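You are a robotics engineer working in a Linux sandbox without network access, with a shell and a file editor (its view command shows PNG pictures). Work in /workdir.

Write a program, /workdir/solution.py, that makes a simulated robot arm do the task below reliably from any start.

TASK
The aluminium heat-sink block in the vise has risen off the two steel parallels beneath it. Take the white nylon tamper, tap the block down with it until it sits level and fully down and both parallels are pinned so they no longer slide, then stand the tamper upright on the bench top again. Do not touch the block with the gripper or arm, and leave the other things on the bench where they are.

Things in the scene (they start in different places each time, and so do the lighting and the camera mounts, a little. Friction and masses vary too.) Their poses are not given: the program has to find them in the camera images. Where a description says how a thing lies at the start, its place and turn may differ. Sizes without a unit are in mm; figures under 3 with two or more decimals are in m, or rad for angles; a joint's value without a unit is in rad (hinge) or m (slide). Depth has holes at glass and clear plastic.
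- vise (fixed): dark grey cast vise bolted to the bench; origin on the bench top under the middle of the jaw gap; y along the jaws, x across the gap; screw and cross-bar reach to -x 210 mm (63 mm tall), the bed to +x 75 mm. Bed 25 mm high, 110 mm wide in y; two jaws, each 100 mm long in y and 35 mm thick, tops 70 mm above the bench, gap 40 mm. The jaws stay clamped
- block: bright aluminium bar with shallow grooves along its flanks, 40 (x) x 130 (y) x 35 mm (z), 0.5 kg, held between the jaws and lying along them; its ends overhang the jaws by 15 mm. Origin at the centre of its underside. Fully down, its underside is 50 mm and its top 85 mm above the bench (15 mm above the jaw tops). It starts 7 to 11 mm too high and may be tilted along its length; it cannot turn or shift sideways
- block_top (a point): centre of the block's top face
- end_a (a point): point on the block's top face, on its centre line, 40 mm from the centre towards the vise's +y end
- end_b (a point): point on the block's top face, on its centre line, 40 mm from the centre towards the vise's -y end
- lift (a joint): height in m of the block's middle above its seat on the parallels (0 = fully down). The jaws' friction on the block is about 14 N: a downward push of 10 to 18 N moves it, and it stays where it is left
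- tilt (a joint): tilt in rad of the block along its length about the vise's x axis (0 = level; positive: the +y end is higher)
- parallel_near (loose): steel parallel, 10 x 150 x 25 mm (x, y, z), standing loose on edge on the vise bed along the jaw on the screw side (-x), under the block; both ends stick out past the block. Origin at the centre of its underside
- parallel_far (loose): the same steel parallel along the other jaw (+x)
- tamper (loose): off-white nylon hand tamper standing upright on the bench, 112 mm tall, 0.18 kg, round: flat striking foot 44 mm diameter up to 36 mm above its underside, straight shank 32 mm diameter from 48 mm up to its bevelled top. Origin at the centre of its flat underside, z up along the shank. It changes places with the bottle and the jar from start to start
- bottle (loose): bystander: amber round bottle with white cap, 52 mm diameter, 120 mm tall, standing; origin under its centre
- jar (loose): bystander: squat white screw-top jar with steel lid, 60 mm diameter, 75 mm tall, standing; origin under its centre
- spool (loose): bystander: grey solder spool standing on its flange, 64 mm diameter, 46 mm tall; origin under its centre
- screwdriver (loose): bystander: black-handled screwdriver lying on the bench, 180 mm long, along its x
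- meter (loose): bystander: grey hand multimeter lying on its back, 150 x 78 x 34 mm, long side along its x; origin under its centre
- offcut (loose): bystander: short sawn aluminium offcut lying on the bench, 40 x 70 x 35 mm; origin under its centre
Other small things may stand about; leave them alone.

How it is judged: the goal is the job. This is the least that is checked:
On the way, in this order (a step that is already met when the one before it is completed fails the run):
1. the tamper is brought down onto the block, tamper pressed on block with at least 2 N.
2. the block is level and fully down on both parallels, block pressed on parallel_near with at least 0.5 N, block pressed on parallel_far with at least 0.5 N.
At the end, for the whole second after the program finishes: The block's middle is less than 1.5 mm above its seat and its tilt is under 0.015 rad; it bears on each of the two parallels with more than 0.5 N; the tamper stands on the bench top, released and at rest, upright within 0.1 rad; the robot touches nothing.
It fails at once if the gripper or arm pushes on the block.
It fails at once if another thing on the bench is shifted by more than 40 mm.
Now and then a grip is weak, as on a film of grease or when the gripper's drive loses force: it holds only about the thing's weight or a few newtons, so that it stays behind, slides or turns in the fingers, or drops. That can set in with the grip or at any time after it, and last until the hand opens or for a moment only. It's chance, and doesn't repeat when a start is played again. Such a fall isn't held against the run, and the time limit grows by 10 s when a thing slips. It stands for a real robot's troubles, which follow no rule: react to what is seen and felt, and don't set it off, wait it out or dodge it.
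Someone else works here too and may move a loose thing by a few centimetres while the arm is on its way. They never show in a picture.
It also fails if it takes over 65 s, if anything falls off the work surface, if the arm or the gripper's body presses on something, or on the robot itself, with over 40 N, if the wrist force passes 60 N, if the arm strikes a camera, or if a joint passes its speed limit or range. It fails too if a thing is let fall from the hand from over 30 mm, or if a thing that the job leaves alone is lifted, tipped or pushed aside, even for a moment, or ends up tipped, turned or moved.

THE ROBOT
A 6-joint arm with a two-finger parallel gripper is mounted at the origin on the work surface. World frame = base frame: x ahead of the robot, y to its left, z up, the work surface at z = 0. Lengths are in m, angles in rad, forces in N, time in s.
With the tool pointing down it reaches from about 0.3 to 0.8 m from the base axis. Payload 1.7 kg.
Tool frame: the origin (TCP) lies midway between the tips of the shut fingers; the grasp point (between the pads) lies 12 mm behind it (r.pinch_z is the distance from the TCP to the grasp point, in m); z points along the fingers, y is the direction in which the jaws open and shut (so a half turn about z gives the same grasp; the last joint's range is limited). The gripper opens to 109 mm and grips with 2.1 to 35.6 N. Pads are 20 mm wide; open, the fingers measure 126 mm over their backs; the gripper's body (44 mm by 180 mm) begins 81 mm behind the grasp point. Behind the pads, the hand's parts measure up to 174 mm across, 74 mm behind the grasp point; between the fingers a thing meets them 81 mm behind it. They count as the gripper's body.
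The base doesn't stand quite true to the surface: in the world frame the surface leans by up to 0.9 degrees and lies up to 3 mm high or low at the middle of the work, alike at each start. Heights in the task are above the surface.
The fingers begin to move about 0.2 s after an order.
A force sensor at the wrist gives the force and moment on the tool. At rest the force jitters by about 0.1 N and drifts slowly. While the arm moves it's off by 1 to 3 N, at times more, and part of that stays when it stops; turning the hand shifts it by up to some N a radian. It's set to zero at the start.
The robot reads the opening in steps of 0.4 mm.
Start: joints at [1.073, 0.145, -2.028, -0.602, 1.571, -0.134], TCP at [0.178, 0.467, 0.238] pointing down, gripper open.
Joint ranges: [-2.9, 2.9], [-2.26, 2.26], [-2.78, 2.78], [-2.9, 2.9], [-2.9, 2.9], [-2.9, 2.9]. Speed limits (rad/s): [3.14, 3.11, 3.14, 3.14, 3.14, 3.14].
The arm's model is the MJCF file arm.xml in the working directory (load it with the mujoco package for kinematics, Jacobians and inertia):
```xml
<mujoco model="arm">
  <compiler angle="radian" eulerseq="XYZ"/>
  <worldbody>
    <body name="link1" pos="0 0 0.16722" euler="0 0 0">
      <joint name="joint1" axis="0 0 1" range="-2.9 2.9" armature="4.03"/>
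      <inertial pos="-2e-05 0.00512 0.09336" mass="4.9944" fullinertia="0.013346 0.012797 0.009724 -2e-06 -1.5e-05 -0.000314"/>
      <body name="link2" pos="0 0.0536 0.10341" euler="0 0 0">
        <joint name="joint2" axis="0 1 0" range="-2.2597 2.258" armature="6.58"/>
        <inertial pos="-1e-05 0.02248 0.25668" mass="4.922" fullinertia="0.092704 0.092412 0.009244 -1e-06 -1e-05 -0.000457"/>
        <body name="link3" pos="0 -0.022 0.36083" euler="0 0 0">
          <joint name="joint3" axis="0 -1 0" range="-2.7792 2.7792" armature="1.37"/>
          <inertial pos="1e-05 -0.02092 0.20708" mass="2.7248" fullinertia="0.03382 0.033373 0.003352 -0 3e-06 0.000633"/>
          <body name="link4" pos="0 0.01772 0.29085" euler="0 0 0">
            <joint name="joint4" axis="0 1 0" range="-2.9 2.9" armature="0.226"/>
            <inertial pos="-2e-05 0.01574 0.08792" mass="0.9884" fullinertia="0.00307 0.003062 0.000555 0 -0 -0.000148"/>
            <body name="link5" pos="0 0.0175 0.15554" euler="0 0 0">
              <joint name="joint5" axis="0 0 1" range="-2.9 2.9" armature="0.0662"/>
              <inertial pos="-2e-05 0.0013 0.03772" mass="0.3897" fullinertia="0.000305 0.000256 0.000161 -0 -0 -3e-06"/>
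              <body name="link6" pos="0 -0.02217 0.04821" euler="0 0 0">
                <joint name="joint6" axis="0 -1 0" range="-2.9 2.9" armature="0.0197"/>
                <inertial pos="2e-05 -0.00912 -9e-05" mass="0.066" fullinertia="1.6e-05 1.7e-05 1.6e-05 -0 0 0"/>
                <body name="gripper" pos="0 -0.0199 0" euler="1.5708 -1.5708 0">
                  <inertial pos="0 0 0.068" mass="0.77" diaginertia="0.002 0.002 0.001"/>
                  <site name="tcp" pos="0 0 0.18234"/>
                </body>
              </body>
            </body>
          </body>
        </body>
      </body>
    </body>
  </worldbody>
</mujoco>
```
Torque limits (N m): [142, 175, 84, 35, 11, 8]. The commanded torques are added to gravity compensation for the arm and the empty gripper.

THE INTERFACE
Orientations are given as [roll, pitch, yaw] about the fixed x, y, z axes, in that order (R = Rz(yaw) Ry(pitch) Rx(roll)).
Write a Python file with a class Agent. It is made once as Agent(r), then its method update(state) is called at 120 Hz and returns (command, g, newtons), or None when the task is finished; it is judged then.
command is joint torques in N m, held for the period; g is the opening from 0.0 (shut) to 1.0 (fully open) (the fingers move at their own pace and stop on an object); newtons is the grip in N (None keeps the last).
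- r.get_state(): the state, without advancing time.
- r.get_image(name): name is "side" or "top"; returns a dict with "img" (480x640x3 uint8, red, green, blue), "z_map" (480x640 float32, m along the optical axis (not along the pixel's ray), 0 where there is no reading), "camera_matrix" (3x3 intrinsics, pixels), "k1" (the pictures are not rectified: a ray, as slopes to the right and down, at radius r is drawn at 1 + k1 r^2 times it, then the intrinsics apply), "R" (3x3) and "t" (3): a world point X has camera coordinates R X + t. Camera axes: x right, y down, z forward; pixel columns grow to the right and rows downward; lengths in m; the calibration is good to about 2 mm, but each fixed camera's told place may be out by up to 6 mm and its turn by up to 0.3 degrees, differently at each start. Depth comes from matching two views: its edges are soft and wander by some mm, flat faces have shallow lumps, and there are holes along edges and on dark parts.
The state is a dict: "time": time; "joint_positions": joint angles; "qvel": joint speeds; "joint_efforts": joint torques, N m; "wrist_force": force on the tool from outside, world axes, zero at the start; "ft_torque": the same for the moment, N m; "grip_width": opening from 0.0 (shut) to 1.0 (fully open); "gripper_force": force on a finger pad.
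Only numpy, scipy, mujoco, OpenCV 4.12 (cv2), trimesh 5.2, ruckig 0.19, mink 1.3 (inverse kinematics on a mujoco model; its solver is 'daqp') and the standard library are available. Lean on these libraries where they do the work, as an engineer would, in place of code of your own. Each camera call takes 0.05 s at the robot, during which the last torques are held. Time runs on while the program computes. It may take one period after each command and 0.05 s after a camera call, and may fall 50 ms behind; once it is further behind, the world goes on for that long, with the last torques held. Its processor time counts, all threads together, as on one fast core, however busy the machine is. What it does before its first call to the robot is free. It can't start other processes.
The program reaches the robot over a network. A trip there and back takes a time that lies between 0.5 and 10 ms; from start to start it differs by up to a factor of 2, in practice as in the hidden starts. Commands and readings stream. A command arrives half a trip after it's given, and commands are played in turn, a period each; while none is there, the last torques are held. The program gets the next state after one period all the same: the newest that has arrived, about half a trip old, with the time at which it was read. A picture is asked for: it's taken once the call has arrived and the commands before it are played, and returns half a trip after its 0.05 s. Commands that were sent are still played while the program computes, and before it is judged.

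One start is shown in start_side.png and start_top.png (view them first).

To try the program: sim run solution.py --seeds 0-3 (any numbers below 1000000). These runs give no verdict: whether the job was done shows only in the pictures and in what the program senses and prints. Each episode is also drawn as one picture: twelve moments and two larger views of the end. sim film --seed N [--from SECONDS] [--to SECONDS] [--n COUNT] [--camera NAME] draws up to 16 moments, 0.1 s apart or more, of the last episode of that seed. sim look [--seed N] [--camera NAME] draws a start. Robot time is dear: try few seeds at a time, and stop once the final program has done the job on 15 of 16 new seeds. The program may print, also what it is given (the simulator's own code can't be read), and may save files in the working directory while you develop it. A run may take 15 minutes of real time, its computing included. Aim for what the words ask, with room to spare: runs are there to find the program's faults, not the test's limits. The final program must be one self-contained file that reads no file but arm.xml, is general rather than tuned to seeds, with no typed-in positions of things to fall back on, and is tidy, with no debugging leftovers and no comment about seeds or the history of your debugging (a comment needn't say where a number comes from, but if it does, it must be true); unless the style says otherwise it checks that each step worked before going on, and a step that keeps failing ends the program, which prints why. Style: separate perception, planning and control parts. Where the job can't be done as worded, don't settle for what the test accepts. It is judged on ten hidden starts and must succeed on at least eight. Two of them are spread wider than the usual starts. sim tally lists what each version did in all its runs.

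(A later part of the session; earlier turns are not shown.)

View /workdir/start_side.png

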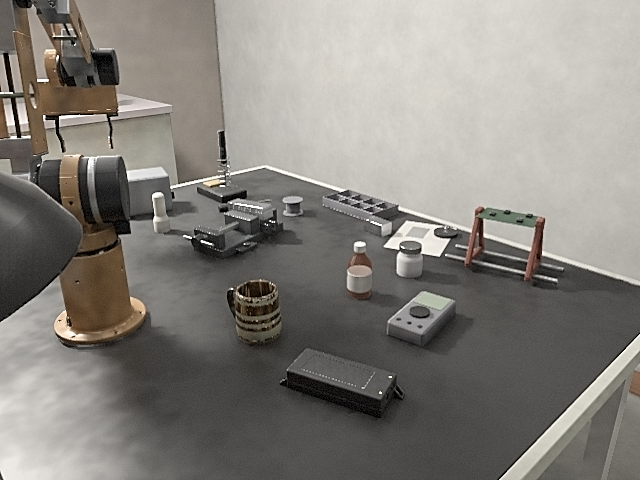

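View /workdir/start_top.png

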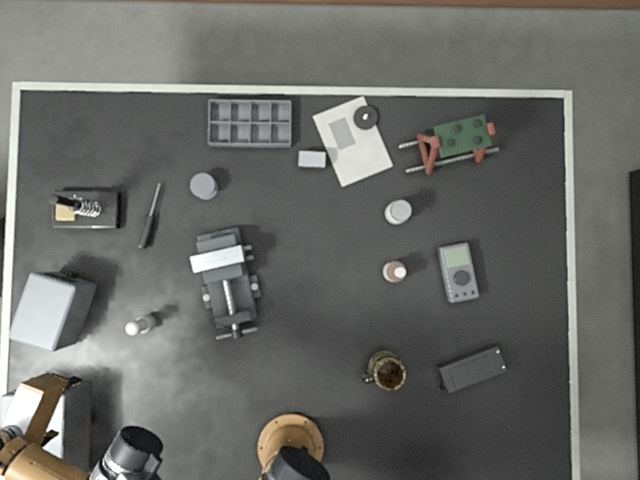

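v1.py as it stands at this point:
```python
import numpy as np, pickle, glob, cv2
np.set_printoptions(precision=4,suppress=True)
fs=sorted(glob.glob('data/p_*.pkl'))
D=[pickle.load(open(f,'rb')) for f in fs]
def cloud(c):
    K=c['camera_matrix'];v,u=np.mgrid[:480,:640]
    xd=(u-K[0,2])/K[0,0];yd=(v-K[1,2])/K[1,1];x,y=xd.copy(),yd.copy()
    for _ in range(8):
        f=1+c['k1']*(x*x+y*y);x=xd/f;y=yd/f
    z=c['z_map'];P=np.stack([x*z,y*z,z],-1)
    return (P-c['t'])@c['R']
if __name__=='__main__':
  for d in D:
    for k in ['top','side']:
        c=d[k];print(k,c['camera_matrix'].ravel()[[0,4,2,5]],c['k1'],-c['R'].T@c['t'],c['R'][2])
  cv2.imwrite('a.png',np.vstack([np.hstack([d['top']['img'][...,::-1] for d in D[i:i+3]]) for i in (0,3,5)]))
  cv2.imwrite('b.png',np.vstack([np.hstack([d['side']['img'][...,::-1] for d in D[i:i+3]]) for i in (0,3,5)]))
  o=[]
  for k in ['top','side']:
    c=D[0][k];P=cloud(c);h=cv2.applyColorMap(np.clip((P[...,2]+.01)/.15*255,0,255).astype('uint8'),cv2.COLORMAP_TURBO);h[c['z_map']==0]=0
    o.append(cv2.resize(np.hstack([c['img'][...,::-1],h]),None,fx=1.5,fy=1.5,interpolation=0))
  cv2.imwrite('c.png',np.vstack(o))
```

```bash
cd /workdir; cat > solution.py <<'E'
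"""Tap a block down onto its parallels with a hand tamper, then stand the tamper on the bench.

Perception  finds the bench, block, tamper and obstacles in the top camera's depth.
Planning    chooses grasps, routes and a set-down spot and turns them into joint paths.
Control     follows the paths with torques and watches the wrist force and the fingers.
Agent       runs the job step by step, checks each step and recovers from slips.
"""
from collections import deque
from dataclasses import dataclass

import cv2
import mink
import mujoco
import numpy as np
import ruckig
from scipy import ndimage
from scipy.interpolate import CubicSpline
from scipy.spatial.transform import Rotation, Slerp

cv2.setNumThreads(1)

PERIOD = 1 / 120
UP = np.array([0.0, 0.0, 1.0])

TAMPER_HEIGHT = 0.112
FOOT_RADIUS = 0.022
SHANK_WIDTH = 0.032
BLOCK_LENGTH, BLOCK_WIDTH = 0.130, 0.040
SEATED_TOP = 0.085
JAW_TOP = 0.070
END_OFFSET = 0.040

FULL_OPENING = 0.109
FULL_GRIP = 35.6
FINGER_THICKNESS = 0.009
PAD_WIDTH = 0.020
BODY_WIDTH, BODY_LENGTH = 0.044, 0.180
BODY_BOTTOM, BODY_TOP = 0.074, 0.171     # behind the grasp point

GRASP_HEIGHT = 0.070                     # of the grasp point above the tamper's underside
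GRASP_OPENING = 0.075
SLIDE_ROOM = 0.055                       # kept free under a carried tamper, in case it slides


class Failure(Exception):
    """The job can't go on."""


class Setback(Exception):
    """A step didn't work; look again and retry."""


@dataclass
class Pose:
    """Place of the grasp point and turn of the tool, in the world frame."""
    p: np.ndarray
    R: np.ndarray

    def moved(self, by):
        return Pose(self.p + by, self.R)


def heading(angle):
    return np.array([np.cos(angle), np.sin(angle), 0.0])


def azimuth(p):
    return np.arctan2(p[1], p[0])


def unit(v):
    return v / np.linalg.norm(v)


# ------------------------------------------------------------------ perception

class Bench:
    """The bench top: the plane z = a x + b y + c."""

    def __init__(self, coefficients):
        self.coefficients = coefficients
        self.normal = unit(np.r_[-coefficients[:2], 1.0])

    @classmethod
    def fit(cls, points):
        reach = np.hypot(points[:, 0], points[:, 1])
        points = points[(abs(points[:, 2]) < 0.025) & (points[:, 0] > 0.1) & (reach < 0.85)]
        if len(points) < 500:
            raise Failure("the bench top isn't in the top picture")
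        terms = np.c_[points[:, :2], np.ones(len(points))]
        keep = np.ones(len(points), bool)
        for limit in (0.010, 0.006, 0.005, 0.005):
            coefficients = np.linalg.lstsq(terms[keep], points[keep, 2], rcond=None)[0]
            keep = abs(terms @ coefficients - points[:, 2]) < limit
        return cls(coefficients)

    def height(self, p):
        a, b, c = self.coefficients
        return p[..., 2] - (a * p[..., 0] + b * p[..., 1] + c)

    def point(self, xy, height):
        a, b, c = self.coefficients
        return np.array([xy[0], xy[1], a * xy[0] + b * xy[1] + c + height])


class View:
    """A few pictures from one camera, averaged and laid out as world points."""

    def __init__(self, shots, rays, correction):
        shot = shots[0]
        self.K, self.k1, self.R = shot["camera_matrix"], shot["k1"], shot["R"]
        self.eye = -shot["R"].T @ shot["t"] + correction
        self.rays = rays
        self.rgb = shot["img"]
        depths = np.array([s["z_map"] for s in shots])
        readings = (depths > 0).sum(0)
        self.valid = 2 * readings > len(shots)
        self.depth = depths.sum(0) / np.maximum(readings, 1).astype(np.float32)
        self.points = self.eye.astype(np.float32) + rays * self.depth[..., None]
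        self.bench = Bench.fit(self.points[::4, ::4][self.valid[::4, ::4]].astype(float))
        self.height = np.where(self.valid, self.bench.height(self.points), 0).astype(np.float32)
        self.hidden = np.zeros(self.valid.shape, bool)

    @staticmethod
    def pixel_rays(shot):
        """World direction of each pixel's ray, scaled to unit depth."""
        K = shot["camera_matrix"]
        v, u = np.indices(shot["z_map"].shape, dtype=np.float32)
        xd, yd = (u - np.float32(K[0, 2])) / np.float32(K[0, 0]), (v - np.float32(K[1, 2])) / np.float32(K[1, 1])
        x, y = xd, yd
        for _ in range(3):
            stretch = 1 + np.float32(shot["k1"]) * (x * x + y * y)
            x, y = xd / stretch, yd / stretch
        return np.dstack([x, y, np.ones_like(x)]) @ shot["R"].astype(np.float32)

    def project(self, p):
        """Pixel (column, row) of a world point, and the pixels per metre there."""
        c = self.R @ (p - self.eye)
        slope = c[:2] / c[2]
        slope = slope * (1 + self.k1 * slope @ slope)
        return slope * self.K.diagonal()[:2] + self.K[:2, 2], self.K[0, 0] / c[2]

    def at_height(self, pixels, height):
        """Where the rays of these pixels cross a level above the bench."""
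        rays = self.rays[pixels].astype(float)
        fall = self.bench.height(self.eye) - self.bench.height(self.eye + rays)
        return self.eye + rays * ((self.bench.height(self.eye) - height) / fall)[..., None]

    def hide(self, capsules):
        """Mark the pixels that the robot, given as (end, end, radius) capsules, may cover."""
        mask = np.zeros(self.valid.shape, np.uint8)
        for a, b, radius in capsules:
            (pa, scale_a), (pb, scale_b) = self.project(a), self.project(b)
            cv2.line(mask, tuple(pa.round().astype(int)), tuple(pb.round().astype(int)), 1,
                     int(2 * radius * max(scale_a, scale_b)) + 6)
        self.hidden = mask > 0

    def smooth_height(self, sigma):
        weight = (self.valid & ~self.hidden).astype(np.float32)
        total = cv2.GaussianBlur(weight, (0, 0), sigma)
        return np.where(total > 0.4, cv2.GaussianBlur(self.height * weight, (0, 0), sigma) / (total + 1e-6), 0)


@dataclass
class Block:
    xy: np.ndarray
    along: np.ndarray
    top: float


@dataclass
class Tamper:
    """Centre of the underside and direction from there up the shank."""
    foot: np.ndarray
    axis: np.ndarray

    @property
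    def upright(self):
        return self.axis[2] > 0.9


def blobs(mask, least):
    """Pixel indices of each connected patch of at least so many pixels."""
    count, labels, stats, _ = cv2.connectedComponentsWithStats(mask.astype(np.uint8), connectivity=4)
    for i in range(1, count):
        x, y, w, h, area = stats[i]
        if area >= least:
            rows, columns = np.nonzero(labels[y:y + h, x:x + w] == i)
            yield rows + y, columns + x


def rectangle(xy):
    """Centre, long direction, length and width of the rectangle that these points fill."""
    variances, directions = np.linalg.eigh(np.cov(xy.T))
    width, length = np.sqrt(12 * np.maximum(variances, 0))
    return xy.mean(0), directions[:, 1], length, width


def block_frame(view, block):
    """Each pixel's distance from the block's centre, along the block and across it."""
    offset = view.points[..., :2] - block.xy.astype(np.float32)
    return offset @ block.along[:2], offset @ np.cross(block.along, UP)[:2]


def find_block(view):
    """The bar-shaped plateau with a vise jaw on each side."""
    height = view.smooth_height(0.8)
    plateau = ((height > 0.081) & (height < 0.104)).astype(np.uint8)
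    plateau = cv2.morphologyEx(plateau, cv2.MORPH_OPEN, cv2.getStructuringElement(cv2.MORPH_ELLIPSE, (7, 7)))
    best, best_misfit = None, 0.035
    for pixels in blobs(plateau, 300):
        top = float(np.median(height[pixels]))
        xy, along, length, width = rectangle(view.at_height(pixels, top)[:, :2])
        block = Block(xy, np.r_[along, 0.0], top)
        misfit = abs(length - BLOCK_LENGTH) + abs(width - BLOCK_WIDTH) + abs(jaw_height(view, block) - JAW_TOP)
        if misfit < best_misfit:
            best, best_misfit = block, misfit
    return best


def jaw_height(view, block):
    along, across = block_frame(view, block)
    jaws = view.valid & ~view.hidden & (abs(along) < 0.040) & (abs(abs(across) - 0.039) < 0.007)
    return np.median(view.height[jaws]) if jaws.sum() > 60 else np.nan


def block_rise(view, block):
    """How far the block's top is above its seated level, judged against the jaws; NaN if hidden."""
    along, across = block_frame(view, block)
    face = view.valid & ~view.hidden & (abs(along) < 0.052) & (abs(across) < 0.010)
    if face.sum() < 150:
        return np.nan
    return np.median(view.height[face]) - jaw_height(view, block) - (SEATED_TOP - JAW_TOP)


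def whiteness(rgb):
    """Brightness of the dullest colour channel, and how far the channels differ."""
    colour = rgb.reshape(-1, 3).mean(0)
    return colour.min(), (colour.max() - colour.min()) / max(colour.max(), 1)


def find_standing_tamper(view):
    """The pale round post that, unlike the glass bottle under its cap, has depth all the way down."""
    height = view.smooth_height(1.5).astype(np.float32)
    peaks = (height > 0.098) & (height < 0.225) & (height == cv2.dilate(height, np.ones((15, 15), np.uint8)))
    peaks &= ~view.hidden & (np.hypot(view.points[..., 0], view.points[..., 1]) < 0.9)
    bench_brightness = np.median(view.rgb[::8, ::8][abs(view.height[::8, ::8]) < 0.005])
    best, best_misfit = None, np.inf
    for row, column in np.argwhere(peaks):
        if not (20 <= row < height.shape[0] - 20 and 20 <= column < height.shape[1] - 20):
            continue
        window = np.s_[row - 20:row + 21, column - 20:column + 21]
        top = float(height[row, column]) + 0.001
        labels, _ = ndimage.label(ndimage.binary_fill_holes(view.height[window] > top - 0.012))
        if not labels[20, 20]:
            continue
        crown = labels == labels[20, 20]
        if crown.sum() < 20 or view.hidden[window][crown].any():
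            continue
        rows, columns = np.nonzero(crown)
        xy, _, length, width = rectangle(view.at_height((rows + row - 20, columns + column - 20), top - 0.004)[:, :2])
        brightness, tint = whiteness(view.rgb[window][crown])
        if not 0.014 < width <= length < 0.040 or brightness < 1.25 * bench_brightness or tint > 0.25:
            continue
        surround = ndimage.binary_dilation(crown, iterations=5) & ~crown
        holes = 1 - view.valid[window][surround].mean()
        misfit = holes / 0.42 + min(abs(top - TAMPER_HEIGHT) / 0.02, 0.35)
        if holes < 0.42 and misfit < best_misfit:
            support = top - TAMPER_HEIGHT if top - TAMPER_HEIGHT > 0.008 else 0.0
            best, best_misfit = Tamper(view.bench.point(xy, support), view.bench.normal), misfit
    return best


def hand_offset(view, hand):
    """From where the camera shows the flat top of the gripper's body to where the joints put it."""
    centre = hand.p - BODY_TOP * hand.R[:, 2]
    local = (view.points - centre.astype(np.float32)) @ hand.R.astype(np.float32)
    near = view.valid & (abs(local[..., 0]) < 0.04) & (abs(local[..., 1]) < 0.11) & (abs(local[..., 2]) < 0.02)
    wings = near & (abs(local[..., 1]) > 0.04)
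    if wings.sum() < 200:
        return None
    level = np.median(local[wings][:, 2])
    face = wings & (abs(local[..., 2] - level) < 0.006)
    x, y = ((view.at_height(face, view.bench.height(centre) - level) - centre) @ hand.R)[:, :2].T
    if min((y > 0).sum(), (y < 0).sum()) < 50:
        return None
    ends = np.percentile(y[y < 0], 3), np.percentile(y[y > 0], 97)
    if abs(ends[1] - ends[0] - BODY_LENGTH) > 0.02:
        return None
    offset = -hand.R @ [np.percentile(x, [5, 95]).mean(), np.mean(ends), level]
    return offset if np.linalg.norm(offset) < 0.02 else None


class HeightMap:
    """Tallest thing over each cell of the bench; cells that can't be seen keep their last value."""
    CELL = 0.005
    ORIGIN = np.array([-0.1, -0.9])
    SHAPE = (220, 360)
    GLASS_HEIGHT = 0.10

    def __init__(self):
        self.height = np.zeros(self.SHAPE, np.float32)
        self.bare = np.zeros(self.SHAPE, bool)
        self.xy = self.ORIGIN + self.CELL * (np.moveaxis(np.indices(self.SHAPE), 0, -1) + 0.5)

    def cells(self, xy):
        index = np.floor((xy[..., :2] - self.ORIGIN) / self.CELL).astype(int)
        return tuple(np.clip(index[..., i], 0, self.SHAPE[i] - 1) for i in range(2))

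    def update(self, view):
        seen = view.valid & ~view.hidden
        cells = self.cells(view.points[seen])
        height = np.full(self.SHAPE, -np.inf, np.float32)
        np.maximum.at(height, cells, cv2.medianBlur(view.height, 3)[seen])
        glass = cv2.morphologyEx((~view.valid & ~view.hidden).astype(np.uint8), cv2.MORPH_OPEN, np.ones((4, 4), np.uint8))
        np.maximum.at(height, self.cells(view.at_height(glass > 0, 0.7 * self.GLASS_HEIGHT)), self.GLASS_HEIGHT)
        brightness = np.zeros(self.SHAPE, np.uint8)
        brightness[cells] = view.rgb[..., 1][seen]
        level = abs(height) < 0.008
        fresh = np.isfinite(height)
        self.height[fresh] = height[fresh]
        self.bare[fresh] = (level & (brightness < 1.6 * np.median(brightness[level])))[fresh]

    def erase(self, tamper):
        """Take the tamper itself out of the obstacles."""
        a, b = tamper.foot[:2], (tamper.foot + TAMPER_HEIGHT * tamper.axis)[:2]
        share = np.clip((self.xy - a) @ (b - a) / max((b - a) @ (b - a), 1e-9), 0, 1)
        own = np.linalg.norm(self.xy - a - share[..., None] * (b - a), axis=-1) < FOOT_RADIUS + 0.010
        self.height[own] = 0

    def tallest_within(self, radius):
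        size = 2 * int(round(radius / self.CELL)) + 1
        return cv2.dilate(self.height, cv2.getStructuringElement(cv2.MORPH_ELLIPSE, (size, size)))

    def distance_to(self, blocked):
        return self.CELL * cv2.distanceTransform((~blocked).astype(np.uint8), cv2.DIST_L2, 5)


class Perception:
    """What is known of the scene, refreshed by each look through the top camera."""

    def __init__(self, robot):
        self.robot = robot
        self.rays = None
        self.correction = np.zeros(3)
        self.calibrated = False
        self.map = HeightMap()
        self.view = self.bench = self.block = None

    def look(self, capsules, hand=None):
        """Take new pictures; given the hand's pose, first use it to correct the camera's told place."""
        shots = [self.robot.get_image("top") for _ in range(3)]
        if self.rays is None:
            self.rays = View.pixel_rays(shots[0])
        view = View(shots, self.rays, self.correction)
        offset = None if hand is None else hand_offset(view, hand)
        if offset is not None:
            self.correction = self.correction + offset
            self.calibrated = True
            self.block.xy = self.block.xy + offset[:2]
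            view = View(shots, self.rays, self.correction)
        view.hide(capsules)
        self.view, self.bench = view, view.bench
        self.map.update(view)
        if self.block is None:
            self.block = find_block(view)

    def find_tamper(self):
        tamper = find_standing_tamper(self.view)
        if tamper is not None:
            self.map.erase(tamper)
        return tamper


# -------------------------------------------------------------------- planning

class Kinematics:
    """The arm's model, with poses given at the grasp point."""
    JOINT_MARGIN = 0.03

    def __init__(self, pinch_z):
        self.model = mujoco.MjModel.from_xml_path("arm.xml")
        self.model.opt.gravity[:] = 0
        self.model.site_pos[0, 2] -= pinch_z
        self.model.site_sameframe[0] = 0
        self.pinch_z = pinch_z
        self.data = mujoco.MjData(self.model)
        self.configuration = mink.Configuration(self.model)
        self.task = mink.FrameTask("tcp", "site", position_cost=1.0, orientation_cost=0.3, lm_damping=0.01)

    def pose(self, q):
        self.data.qpos[:] = q
        mujoco.mj_kinematics(self.model, self.data)
        return Pose(self.data.site_xpos[0].copy(), self.data.site_xmat[0].reshape(3, 3).copy())

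    def solve(self, pose, q):
        """Joint angles near q that give this pose, or None if it's out of reach."""
        self.configuration.update(q)
        self.task.set_target(mink.SE3.from_rotation_and_translation(mink.SO3.from_matrix(pose.R), pose.p))
        for _ in range(25):
            if np.linalg.norm(self.task.compute_error(self.configuration)) < 2e-5:
                q = self.configuration.q
                return q if np.all(abs(q) < self.model.jnt_range[:, 1] - self.JOINT_MARGIN) else None
            step = mink.solve_ik(self.configuration, [self.task], 1.0, "daqp", damping=1e-8, limits=[])
            self.configuration.integrate_inplace(step * min(1.0, 0.4 / max(abs(step).max(), 1e-9)), 1.0)
        return None

    def capsules(self, q, holding):
        """The robot's rough outline, as (end, end, radius)."""
        hand = self.pose(q)
        base, shoulder, elbow, wrist, _, knuckle = self.data.xpos[1:7].copy()
        side, down = hand.R[:, 1], hand.R[:, 2]
        parts = [(base * [1, 1, 0], shoulder, 0.10), (shoulder, elbow, 0.11), (elbow, wrist, 0.095),
                 (wrist, knuckle, 0.045), (knuckle, knuckle - 0.06 * down, 0.035)]
        for behind in np.linspace(BODY_BOTTOM, BODY_TOP, 4):
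            parts.append((hand.p - behind * down - 0.075 * side, hand.p - behind * down + 0.075 * side, 0.030))
        for behind in np.linspace(0, BODY_BOTTOM, 4)[:-1]:
            parts.append((hand.p - behind * down - 0.055 * side, hand.p - behind * down + 0.055 * side, 0.016))
        if holding:
            parts.append((hand.p, hand.p + GRASP_HEIGHT * down, FOOT_RADIUS + 0.008))
        return parts


def sweep(a, b, shares):
    """Points from a to b, blended in reach, azimuth and height so that long moves curve round the base."""
    ends = [np.array([np.hypot(p[0], p[1]), azimuth(p), p[2]]) for p in (a, b)]
    reach, angle, z = (ends[0] + np.outer(shares, ends[1] - ends[0])).T
    return np.c_[reach * np.cos(angle), reach * np.sin(angle), z], angle


class Path:
    """A joint-space curve q(s), 0 <= s <= 1, that sweeps the hand to a goal pose."""
    JOINT_SPEED = 1.8
    JOINT_ACCELERATION = 5.0

    def __init__(self, kinematics, q, goal):
        start = kinematics.pose(q)
        turn = Rotation.from_matrix(goal.R @ start.R.T).magnitude()
        shares = np.linspace(0, 1, 4 + int(np.linalg.norm(goal.p - start.p) / 0.05 + turn / 0.4))
        points, angles = sweep(start.p, goal.p, shares)
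        swing = Rotation.from_rotvec(np.outer(angles, UP))
        turns = swing * Slerp([0, 1], swing[[0, -1]].inv() * Rotation.from_matrix([start.R, goal.R]))(shares)
        knots = [q]
        for p, R in zip(points[1:], turns[1:].as_matrix()):
            knots.append(kinematics.solve(Pose(p, R), knots[-1]))
            if knots[-1] is None:
                raise Setback(f"{p.round(3)} is out of reach")
        self.curve = CubicSpline(shares, knots)
        self.length = max(np.linalg.norm(np.diff(points, axis=0), axis=1).sum(), 1e-4)
        self.joint_travel = max(abs(self.curve(shares, 1)).max(), 1e-4)

    def at(self, s, rate, acceleration=0.0):
        slope = self.curve(s, 1)
        return self.curve(s), slope * rate, slope * acceleration + self.curve(s, 2) * rate ** 2

    def timing(self, speed, acceleration):
        """Jerk-limited profile of s within the given limits for the hand and those for the joints."""
        request = ruckig.InputParameter(1)
        request.current_position, request.target_position = [0.0], [1.0]
        request.max_velocity = [min(speed / self.length, self.JOINT_SPEED / self.joint_travel)]
        request.max_acceleration = [min(acceleration / self.length, self.JOINT_ACCELERATION / self.joint_travel)]
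        request.max_jerk = [8 * request.max_acceleration[0]]
        profile = ruckig.Trajectory(1)
        ruckig.Ruckig(1).calculate(request, profile)
        return profile


class Planner:
    """Chooses hand poses and routes from the height map."""
    LOOK_BACK = 0.095
    MARGIN = 0.020

    def __init__(self, scene):
        self.scene = scene

    def downward(self, xy, height, twist=0.0):
        """Hand square to the bench; at zero twist the jaws open across the line to the base."""
        bench = self.scene.bench
        z = -bench.normal
        y = unit(np.cross(z, heading(azimuth(xy) + twist)))
        return Pose(bench.point(xy, height), np.c_[np.cross(y, z), y, z])

    def safe_height(self, points, holding):
        """Lowest grasp-point height at which the hand, turned any way, clears what is under these points."""
        grid = self.scene.map
        cells = grid.cells(points)
        body = grid.tallest_within(BODY_LENGTH / 2 + self.MARGIN)[cells].max() - BODY_BOTTOM + self.MARGIN
        fingers = grid.tallest_within(0.05 + self.MARGIN)[cells].max() + 0.012 + self.MARGIN
        load = grid.tallest_within(FOOT_RADIUS + self.MARGIN)[cells].max() + GRASP_HEIGHT + SLIDE_ROOM
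        return max(body, fingers, load if holding else 0.0)

    def route(self, start, goal, holding):
        """Poses that lead up, across and down to the goal."""
        bench = self.scene.bench
        points, _ = sweep(start.p, goal.p, np.linspace(0, 1, 80))
        level = self.safe_height(points, holding)
        poses = []
        if bench.height(start.p) < level - 0.004:
            poses.append(Pose(bench.point(start.p, level), start.R))
        if bench.height(goal.p) < level - 0.004:
            poses.append(Pose(bench.point(goal.p, level), goal.R))
        return poses + [goal]

    def lookout(self, tamper):
        """Pose close to the tamper, on the base's side, from which the hand doesn't hide it from the camera."""
        bench, eye = self.scene.bench, self.scene.view.eye
        top = tamper.foot + TAMPER_HEIGHT * tamper.axis
        outward = heading(azimuth(top))
        sight = (eye - top) / (eye - top)[2]
        back = self.LOOK_BACK + max(0.0, -0.25 * sight @ outward)
        xy = outward[:2] * max(np.hypot(top[0], top[1]) - back, 0.33)
        return self.downward(xy, max(bench.height(top) + 0.04, 0.15, self.safe_height(xy[None], False)))

    def hand_clearance(self, pose, opening):
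        """Least sideways gap between the lowered hand and the things that reach up to its parts."""
        grid, height = self.scene.map, self.scene.bench.height(pose.p)
        near = (grid.height > height - 0.012 - 0.012) & (abs(grid.xy - pose.p[:2]).max(-1) < 0.16)
        x, y = abs((grid.xy[near] - pose.p[:2]) @ pose.R[:2, :2]).T
        fingers = np.hypot(np.maximum(x - PAD_WIDTH / 2, 0), np.maximum(y - opening / 2 - FINGER_THICKNESS, 0))
        body = np.hypot(np.maximum(x - BODY_WIDTH / 2, 0), np.maximum(y - BODY_LENGTH / 2, 0))
        return min(fingers.min(initial=1.0), body[grid.height[near] > height + BODY_BOTTOM - 0.012].min(initial=1.0))

    def grasp(self, tamper):
        """Grasp on the shank of the standing tamper, and the opening to come down with."""
        height = self.scene.bench.height(tamper.foot) + GRASP_HEIGHT
        twists = np.radians(np.arange(-90, 91, 15))
        poses = [self.downward(tamper.foot, height, twist) for twist in twists]
        for opening in (GRASP_OPENING, 0.055):
            gaps = np.array([self.hand_clearance(pose, opening) for pose in poses])
            best = np.argmax(np.minimum(gaps, 0.04) - 0.004 * abs(twists))
            if gaps[best] > 0.008:
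                return poses[best], opening
        raise Setback("no room for the fingers beside the tamper")

    def above_block(self, along, height):
        """Hand over the block's centre line, jaws opening across the block."""
        block = self.scene.block
        xy = block.xy + along * block.along[:2]
        twist = (azimuth(block.along) - azimuth(xy)) % np.pi - np.pi / 2
        return self.downward(xy, height, twist)

    def free_spot(self, near):
        """A bare, roomy and easily reached place on the bench, close to the given point."""
        grid = self.scene.map
        bare = cv2.morphologyEx(grid.bare.astype(np.uint8), cv2.MORPH_CLOSE, np.ones((2, 2), np.uint8)) > 0
        room = grid.distance_to(~bare | (grid.height > 0.010))
        reach = np.linalg.norm(grid.xy, axis=-1)
        distance = np.linalg.norm(grid.xy - near[:2], axis=-1)
        score = np.minimum(room, 0.095) - 0.15 * distance
        score[(reach < 0.43) | (reach > 0.72) | (grid.xy[..., 0] < 0.2) | (room < 0.05)] = -np.inf
        if not np.isfinite(score.max()):
            raise Setback("no free spot on the bench")
        return grid.xy[np.unravel_index(score.argmax(), score.shape)]


# --------------------------------------------------------------------- control

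class Arm:
    """Torque control of the arm. Its motions are generators that yield one command a period."""
    STIFFNESS, DAMPING, INTEGRAL = 400.0, 32.0, 1500.0       # per unit of inertia
    COULOMB = np.array([5.1, 8.5, 4.1, 2.3, 0.8, 0.6])
    VISCOUS = np.array([5.1, 5.5, 2.3, 0.8, 0.3, 0.27])
    FRICTION_SHARE = 0.8
    BUMP_FORCE = 9.0

    def __init__(self, kinematics):
        self.kinematics = kinematics
        self.data = mujoco.MjData(kinematics.model)
        self.state = self.target = None
        self.integral = np.zeros(6)
        self.forces = deque(maxlen=12)
        self.tare = np.zeros(3)
        self.opening, self.grip = FULL_OPENING, FULL_GRIP
        self.holding = False

    def sense(self, state):
        self.state = state
        self.forces.append(np.array(state["wrist_force"]))
        if self.target is None:
            self.target = self.q.copy()

    @property
    def q(self):
        return np.asarray(self.state["joint_positions"])

    @property
    def pose(self):
        return self.kinematics.pose(self.q)

    @property
    def width(self):
        return self.state["grip_width"] * FULL_OPENING

    def force(self, samples=3):
        return np.mean(list(self.forces)[-samples:], axis=0) - self.tare

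    def command(self, torque):
        return torque, self.opening / FULL_OPENING, self.grip

    def track(self, q, qd=np.zeros(6), qdd=np.zeros(6), push=0.0):
        """Computed torque with friction feed-forward; push is an extra downward force at the hand."""
        model, data = self.kinematics.model, self.data
        self.target = q
        error = q - self.q
        self.integral = np.clip(self.integral + PERIOD * error, -0.004, 0.004)
        data.qpos[:], data.qvel[:] = self.q, qd
        data.qacc[:] = (qdd + self.STIFFNESS * error + self.DAMPING * (qd - self.state["qvel"])
                        + self.INTEGRAL * self.integral)
        model.opt.disableflags |= int(mujoco.mjtDisableBit.mjDSBL_CONSTRAINT)
        mujoco.mj_inverse(model, data)
        jacobian = np.zeros((3, 6))
        mujoco.mj_jacSite(model, data, jacobian, None, 0)
        friction = self.FRICTION_SHARE * self.COULOMB * np.tanh((qd + 10 * error) / 0.02) + self.VISCOUS * qd
        return self.command(data.qfrc_inverse + friction - push * jacobian[2])

    def hold(self, seconds):
        for _ in range(round(seconds / PERIOD)):
            yield self.track(self.target)

    def rest(self):
        """Come to a stop and let joint friction hold the arm, so that it stays put while the program thinks."""
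        for _ in range(60):
            if abs(self.state["qvel"]).max() < 0.01:
                break
            yield self.track(self.target)
        self.integral[:] = 0
        for _ in range(2):
            yield self.command(np.zeros(6))

    def zero_force(self):
        yield from self.hold(0.1)
        self.tare = np.mean(self.forces, axis=0)

    def halt(self):
        self.target = self.q.copy()
        self.integral[:] = 0
        yield from self.hold(0.1)

    def check_load(self):
        if self.holding and self.width < SHANK_WIDTH - 0.008:
            self.holding = False
            raise Setback("the tamper slipped out of the fingers")

    def plan(self, goal):
        yield from self.rest()
        return Path(self.kinematics, self.q.copy(), goal)

    def move(self, goal, speed=0.5, acceleration=1.2, bump=BUMP_FORCE):
        """Move to a pose; stop, back off and raise Setback on an unexpected force."""
        path = yield from self.plan(goal)
        profile = path.timing(speed, acceleration)
        self.tare = np.mean(self.forces, axis=0)
        for t in np.arange(PERIOD, profile.duration + PERIOD, PERIOD):
            (s,), (rate,), (rate_change,) = profile.at_time(min(t, profile.duration))
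            if self.holding and self.width < SHANK_WIDTH - 0.008:
                yield from self.brake(path, s, rate)
                self.check_load()
            if np.linalg.norm(self.force(5)) > bump:
                yield from self.brake(path, s, rate, 0.05)
                raise Setback("the hand met something on its way")
            yield self.track(*path.at(s, rate, rate_change))
        yield from self.settle()

    def brake(self, path, s, rate, seconds=0.25):
        steps = round(seconds / PERIOD)
        for remaining in np.linspace(1, 0, steps):
            s = min(s + rate * remaining * PERIOD, 1.0)
            yield self.track(*path.at(s, rate * remaining * (s < 1), -rate / seconds * (s < 1)))
        yield from self.halt()

    def settle(self):
        for _ in range(30):
            if abs(self.target - self.q).max() < 0.002:
                break
            yield self.track(self.target)

    def press(self, direction, travel, force, speed, drive=np.inf):
        """Advance until the force is met and held, the travel is used up, or the contact has given way by drive.

        Returns the hand's place at first contact (None without one) and whether the force was met.
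        """
        start = self.pose
        path = yield from self.plan(Pose(start.p + travel * direction, self.kinematics.pose(self.target).R))
        yield from self.zero_force()
        s = velocity = push = 0.0
        contact, firm = None, 0
        for _ in range(round((travel / speed + 2.5) / PERIOD)):
            self.check_load()
            resistance = -self.force() @ direction
            here = self.pose.p
            if resistance < 1.5:
                contact = None
            elif contact is None and resistance > 3.0:
                contact = here
            firm = firm + 1 if resistance > force else 0
            if firm >= (12 if force > 10 else 2):
                return contact, True
            if s >= 1 or (contact is not None and (here - contact) @ direction > drive):
                break
            wanted = speed * np.clip(1 - resistance / (1.2 * force), -0.5, 1)
            velocity = min(wanted, velocity + 0.4 * PERIOD)
            s = min(s + velocity * PERIOD / path.length, 1.0)
            push += 0.15 * (0.7 * max(resistance, 0.0) - push)
            yield self.track(*path.at(s, velocity / path.length), push=push)
        return contact, False

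    def set_fingers(self, opening):
        """Order an opening and wait until the fingers have got there or stopped on something."""
        self.opening = opening
        widths = deque(maxlen=12)
        for step in range(round(1.6 / PERIOD)):
            widths.append(self.width)
            if step > 0.55 / PERIOD and np.ptp(widths) < 0.0005:
                break
            yield self.track(self.target)


# ------------------------------------------------------------------------- job

class Agent:
    TAP_FORCE = 28.0
    TAP_SPEED = 0.030
    TAP_DRIVE = 0.004
    TAP_LIFT = 0.006
    MAX_SETBACKS = 6

    def __init__(self, r):
        self.kinematics = Kinematics(r.pinch_z)
        self.arm = Arm(self.kinematics)
        self.scene = Perception(r)
        self.planner = Planner(self.scene)
        self.seated = False
        self.steps = self.run()

    def update(self, state):
        self.arm.sense(state)
        return next(self.steps, None)

    def say(self, text):
        print(f"{self.arm.state['time']:5.1f} s  {text}")

    def run(self):
        try:
            for _ in range(self.MAX_SETBACKS):
                try:
                    yield from self.attempt()
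                    self.say("done: the block is seated and the tamper stands on the bench")
                    return
                except Setback as setback:
                    self.say(f"setback: {setback}")
                    yield from self.withdraw()
            raise Failure("too many setbacks")
        except (Failure, Setback) as failure:
            self.say(f"giving up: {failure}")
            yield from self.arm.rest()

    def attempt(self):
        """Do what is left of the job, starting with an empty hand."""
        tamper = yield from self.locate_tamper()
        while not (self.seated and self.scene.bench.height(tamper.foot) < 0.005):
            yield from self.pick(tamper)
            if not self.seated:
                yield from self.seat_block()
            tamper = yield from self.set_down()
            tamper = yield from self.inspect(tamper)

    def look(self, calibrate=False):
        yield from self.arm.rest()
        self.scene.look(self.kinematics.capsules(self.arm.q, self.arm.holding), self.arm.pose if calibrate else None)
        if self.scene.block is None:
            raise Setback("the block isn't in the picture")
        yield from self.arm.rest()

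    def travel(self, goal):
        holding = self.arm.holding
        for pose in self.planner.route(self.arm.pose, goal, holding):
            yield from self.arm.move(pose, speed=0.3 if holding else 0.6)

    def locate_tamper(self):
        yield from self.look()
        tamper = self.scene.find_tamper()
        if tamper is None:
            raise Setback("the tamper isn't in the picture")
        return (yield from self.inspect(tamper))

    def inspect(self, tamper):
        """Go close to where the tamper should be and look again, since it may have been moved."""
        self.arm.opening = GRASP_OPENING
        for _ in range(3):
            yield from self.travel(self.planner.lookout(tamper))
            yield from self.look(calibrate=not self.scene.calibrated)
            seen = self.scene.find_tamper()
            if seen is None:
                raise Setback("the tamper isn't in the picture")
            shift = np.linalg.norm(seen.foot - tamper.foot)
            self.say(f"tamper at {seen.foot.round(4)}, {1000 * shift:.0f} mm from where it was expected")
            tamper = seen
            if shift < 0.06:
                return tamper
        raise Setback("the tamper doesn't stay in one place")

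    def pick(self, tamper):
        arm = self.arm
        grasp, arm.opening = self.planner.grasp(tamper)
        above = grasp.moved(tamper.axis * (TAMPER_HEIGHT - GRASP_HEIGHT + 0.035))
        yield from arm.move(above)
        yield from arm.move(grasp, speed=0.10, bump=5.0)
        arm.grip = FULL_GRIP
        yield from arm.set_fingers(0.0)
        self.say(f"gripped {1000 * arm.width:.1f} mm with {arm.state['gripper_force']:.1f} N")
        if abs(arm.width - SHANK_WIDTH) > 0.003:
            raise Setback("the fingers didn't close on the shank")
        arm.holding = True
        self.reach_below = (arm.pose.p - tamper.foot) @ tamper.axis

    def foot_height(self, hand_point):
        return self.scene.bench.height(hand_point) - self.reach_below

    def tap(self, along, top):
        """One stroke on the block, whose top is about at the given height. Returns its new height and if it held."""
        arm, down = self.arm, -self.scene.bench.normal
        yield from arm.move(self.planner.above_block(along, top + self.TAP_LIFT + self.reach_below), speed=0.15)
        travel = self.foot_height(arm.pose.p) - SEATED_TOP + 0.008
        contact, solid = yield from arm.press(down, travel, self.TAP_FORCE, self.TAP_SPEED, self.TAP_DRIVE)
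        bottom = self.foot_height(arm.pose.p)
        self.say(f"tap at {1000 * along:+.0f} mm: {arm.force()[2]:.0f} N, down to {1000 * bottom:.1f} mm"
                 f" from {1000 * self.foot_height(contact) if contact is not None else 0:.1f}")
        if contact is None or bottom < SEATED_TOP - 0.005:
            raise Setback("the tamper slides in the fingers")
        yield from arm.move(arm.pose.moved(-self.TAP_LIFT * down), bump=np.inf)
        return bottom, solid

    def seat_block(self):
        arm, block = self.arm, self.scene.block
        yield from self.travel(self.planner.above_block(0, block.top + SLIDE_ROOM + self.reach_below))
        contact, _ = yield from arm.press(-self.scene.bench.normal, SLIDE_ROOM + 0.015, 4.0, 0.04)
        if contact is None:
            raise Setback("the tamper didn't meet the block")
        top = self.foot_height(contact)
        self.say(f"block felt at {1000 * top:.1f} mm, seen at {1000 * block.top:.1f} mm")
        for _ in range(8):
            top, solid = yield from self.tap(0, top)
            if solid:
                break
        for along in (END_OFFSET, -END_OFFSET, 0):
            top, solid = yield from self.tap(along, top)
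        self.seated = True

    def set_down(self):
        arm, bench = self.arm, self.scene.bench
        yield from arm.move(arm.pose.moved(SLIDE_ROOM * bench.normal), speed=0.3)
        yield from self.look()
        spot = self.planner.free_spot(arm.pose.p)
        yield from self.travel(self.planner.downward(spot, SLIDE_ROOM + self.reach_below))
        contact, _ = yield from arm.press(-bench.normal, SLIDE_ROOM + 0.015, 4.0, 0.04)
        if contact is None:
            raise Setback("the tamper didn't meet the bench")
        self.say(f"bench felt at {1000 * self.foot_height(contact):.1f} mm")
        yield from self.release()
        return Tamper(bench.point(spot, 0.0), bench.normal)

    def release(self):
        arm = self.arm
        yield from arm.halt()
        arm.holding = False
        yield from arm.set_fingers(GRASP_OPENING)
        yield from arm.move(arm.pose.moved(0.085 * UP), speed=0.25)

    def withdraw(self):
        yield from self.release()
        p = self.arm.pose.p
        yield from self.travel(self.planner.downward(heading(azimuth(p) + 0.5)[:2] * 0.35, 0.25))
E
cat > mkdev.sh <<'E'
#!/bin/bash
# builds dev.py = solution.py + logging (+ optional fault-injection file)
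cat solution.py > dev.py
cat >> dev.py <<'P'

import pickle as _pk, time as _tm
_Base=Agent
class _R:
    def __init__(s,r,o): s.r=r;s.o=o;s.pinch_z=r.pinch_z
    def get_image(s,n):
        x=s.r.get_image(n);s.o.ims.append((s.o.arm.state['time'],n,s.o.arm.q.copy(),x));return x
class Agent(_Base):
    def __init__(s,r):
        s.ims=[];s.log=[];s.raw=r;super().__init__(_R(r,s))
    def hook(s,o): return o
    def update(s,st):
        try: o=super().update(st)
        except Exception:
            import traceback;print(traceback.format_exc());o=None
        if o is not None:
            o=s.hook(o)
            a=s.arm;s.log.append(np.r_[st['time'],a.target,st['joint_positions'],st['qvel'],o[0],st['wrist_force'],st['ft_torque'],st['grip_width'],st['gripper_force'],o[1]])
        if o is None or st['time']>74.5:
            fn='data/r_%d.pkl'%(_tm.time_ns()//1000%10**10);print(fn,'corr',s.scene.correction.round(4),s.scene.bench.coefficients.round(4));_pk.dump((np.array(s.log),s.ims),open(fn,'wb'));return None
        return o
P
[ -n "$1" ] && cat $1 >> dev.py
true
E
chmod +x mkdev.sh; cat > t1.py <<'E'
from solution import *
import glob,pickle,time
np.set_printoptions(precision=4,suppress=True)
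k=Kinematics(.0115);o=[]
for f in sorted(glob.glob('data/p_*.pkl')):
    d=pickle.load(open(f,'rb'))
    class R:
        n=0
        def get_image(s,n): s.n+=1;return d[['top','top2'][s.n%2]]
    s=Perception(R());t=time.time();s.look(k.capsules(d['st']['joint_positions'],False));t1=time.time();T=s.find_tamper();t2=time.time()
    p=Planner(s);print(s.block,T.foot,block_rise(s.view,s.block),round(t1-t,3),round(t2-t1,3))
    t=time.time();g=p.grasp(T);sp=p.free_spot(s.block.xy);lk=p.lookout(T);rt=p.route(k.pose(d['st']['joint_positions']),lk,False);t1=time.time();P=Path(k,d['st']['joint_positions'],rt[0]);print('  ',g[1],sp,[x.p for x in rt],P.curve(1),t1-t,time.time()-t1)
    h=cv2.applyColorMap(np.clip(s.map.height/.2*255,0,255).astype('uint8'),cv2.COLORMAP_TURBO);h[s.map.bare]=(90,90,90)
    for x in (sp,T.foot):cv2.circle(h,tuple(int(i) for i in s.map.cells(x)[::-1]),4,(255,255,255))
    o.append(cv2.resize(h[::-1,::-1],None,fx=1.75,fy=1.75,interpolation=0))
o.append(o[0]*0)
cv2.imwrite('a.png',np.vstack([np.hstack(o[i:i+3]) for i in (0,3,6)]))
E
python t1.py
```

View /workdir/a.png

```text
Block(xy=array([0.5994, 0.051 ]), along=array([-0.389 ,  0.9212,  0.    ]), top=0.09106265753507614) [ 0.4952 -0.1962 -0.0005] 0.007938893 0.075 0.012
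   0.075 [0.4925 0.1925] [array([ 0.3876, -0.1537,  0.1513])] [-0.5395  0.2126 -2.4606 -1.1041  1.5728 -0.162 ] 0.028893232345581055 0.0056192874908447266
Block(xy=array([ 0.6067, -0.0574]), along=array([-0.73  , -0.6834,  0.    ]), top=0.0949014350771904) [ 0.4103 -0.3396  0.0056] 0.011249543 0.062 0.011
   0.075 [ 0.4825 -0.1675] [array([ 0.3146, -0.2603,  0.157 ])] [-0.856   0.1728 -2.4819 -1.0883  1.5713 -0.1646] 0.028558969497680664 0.0050394535064697266
Block(xy=array([ 0.5454, -0.0144]), along=array([-0.2291,  0.9734,  0.    ]), top=0.09247258305549622) [ 0.4213 -0.2195  0.0027] 0.0080557475 0.039 0.011
   0.075 [ 0.5525 -0.1825] [array([0.1777, 0.4669, 0.4291]), array([ 0.3315, -0.1722,  0.4345]), array([ 0.3315, -0.1722,  0.154 ])] [ 1.073   0.0031 -1.5299  0.0398  1.5708 -0.134 ] 0.029257774353027344 0.002536296844482422
Block(xy=array([0.6157, 0.1156]), along=array([0.2376, 0.9714, 0.    ]), top=0.09244983643293381) [0.3396 0.4026 0.0054] 0.0093808705 0.044 0.013
   0.075 [ 0.5575 -0.0375] [array([0.1777, 0.4669, 0.4822]), array([0.2406, 0.2862, 0.4833])] [ 1.073   0.0224 -1.326   0.2244  1.5708 -0.134 ] 0.03309369087219238 0.0025069713592529297
Block(xy=array([0.4654, 0.1744]), along=array([-0.0037,  1.    ,  0.    ]), top=0.09205835312604904) [ 0.5208  0.2856 -0.0018] 0.008258962 0.042 0.012
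   0.075 [0.5075 0.0175] [array([0.3924, 0.2157, 0.1504])] [ 0.355   0.276  -2.3598 -1.0646  1.566  -0.1475] 0.028812885284423828 0.0033288002014160156
Block(xy=array([0.5399, 0.2182]), along=array([-0.1054,  0.9944,  0.    ]), top=0.09192661195993423) [ 0.5379 -0.25   -0.0071] 0.007968993 0.038 0.012
   0.075 [0.6175 0.0725] [array([ 0.4201, -0.1951,  0.1442])] [-0.5789  0.3272 -2.3219 -1.0837  1.5696 -0.1442] 0.027505874633789062 0.004221200942993164
Block(xy=array([ 0.5624, -0.0191]), along=array([0.4643, 0.8857, 0.    ]), top=0.09296272695064545) [ 0.4339 -0.1485 -0.003 ] 0.008779467 0.034 0.01
   0.075 [0.6025 0.1625] [array([ 0.3406, -0.1163,  0.1482])] [-0.515   0.1102 -2.649  -1.1966  1.5694 -0.1859] 0.025110960006713867 0.004275083541870117
Block(xy=array([ 0.452 , -0.0111]), along=array([-0.0851,  0.9964,  0.    ]), top=0.09215354919433594) [ 0.6633 -0.2037  0.0021] 0.009481766 0.037 0.011
   0.075 [0.5275 0.1475] [array([ 0.5282, -0.1616,  0.1531])] [-0.4157  0.4679 -2.0047 -0.9093  1.5646 -0.1189] 0.02586197853088379 0.0038442611694335938
```

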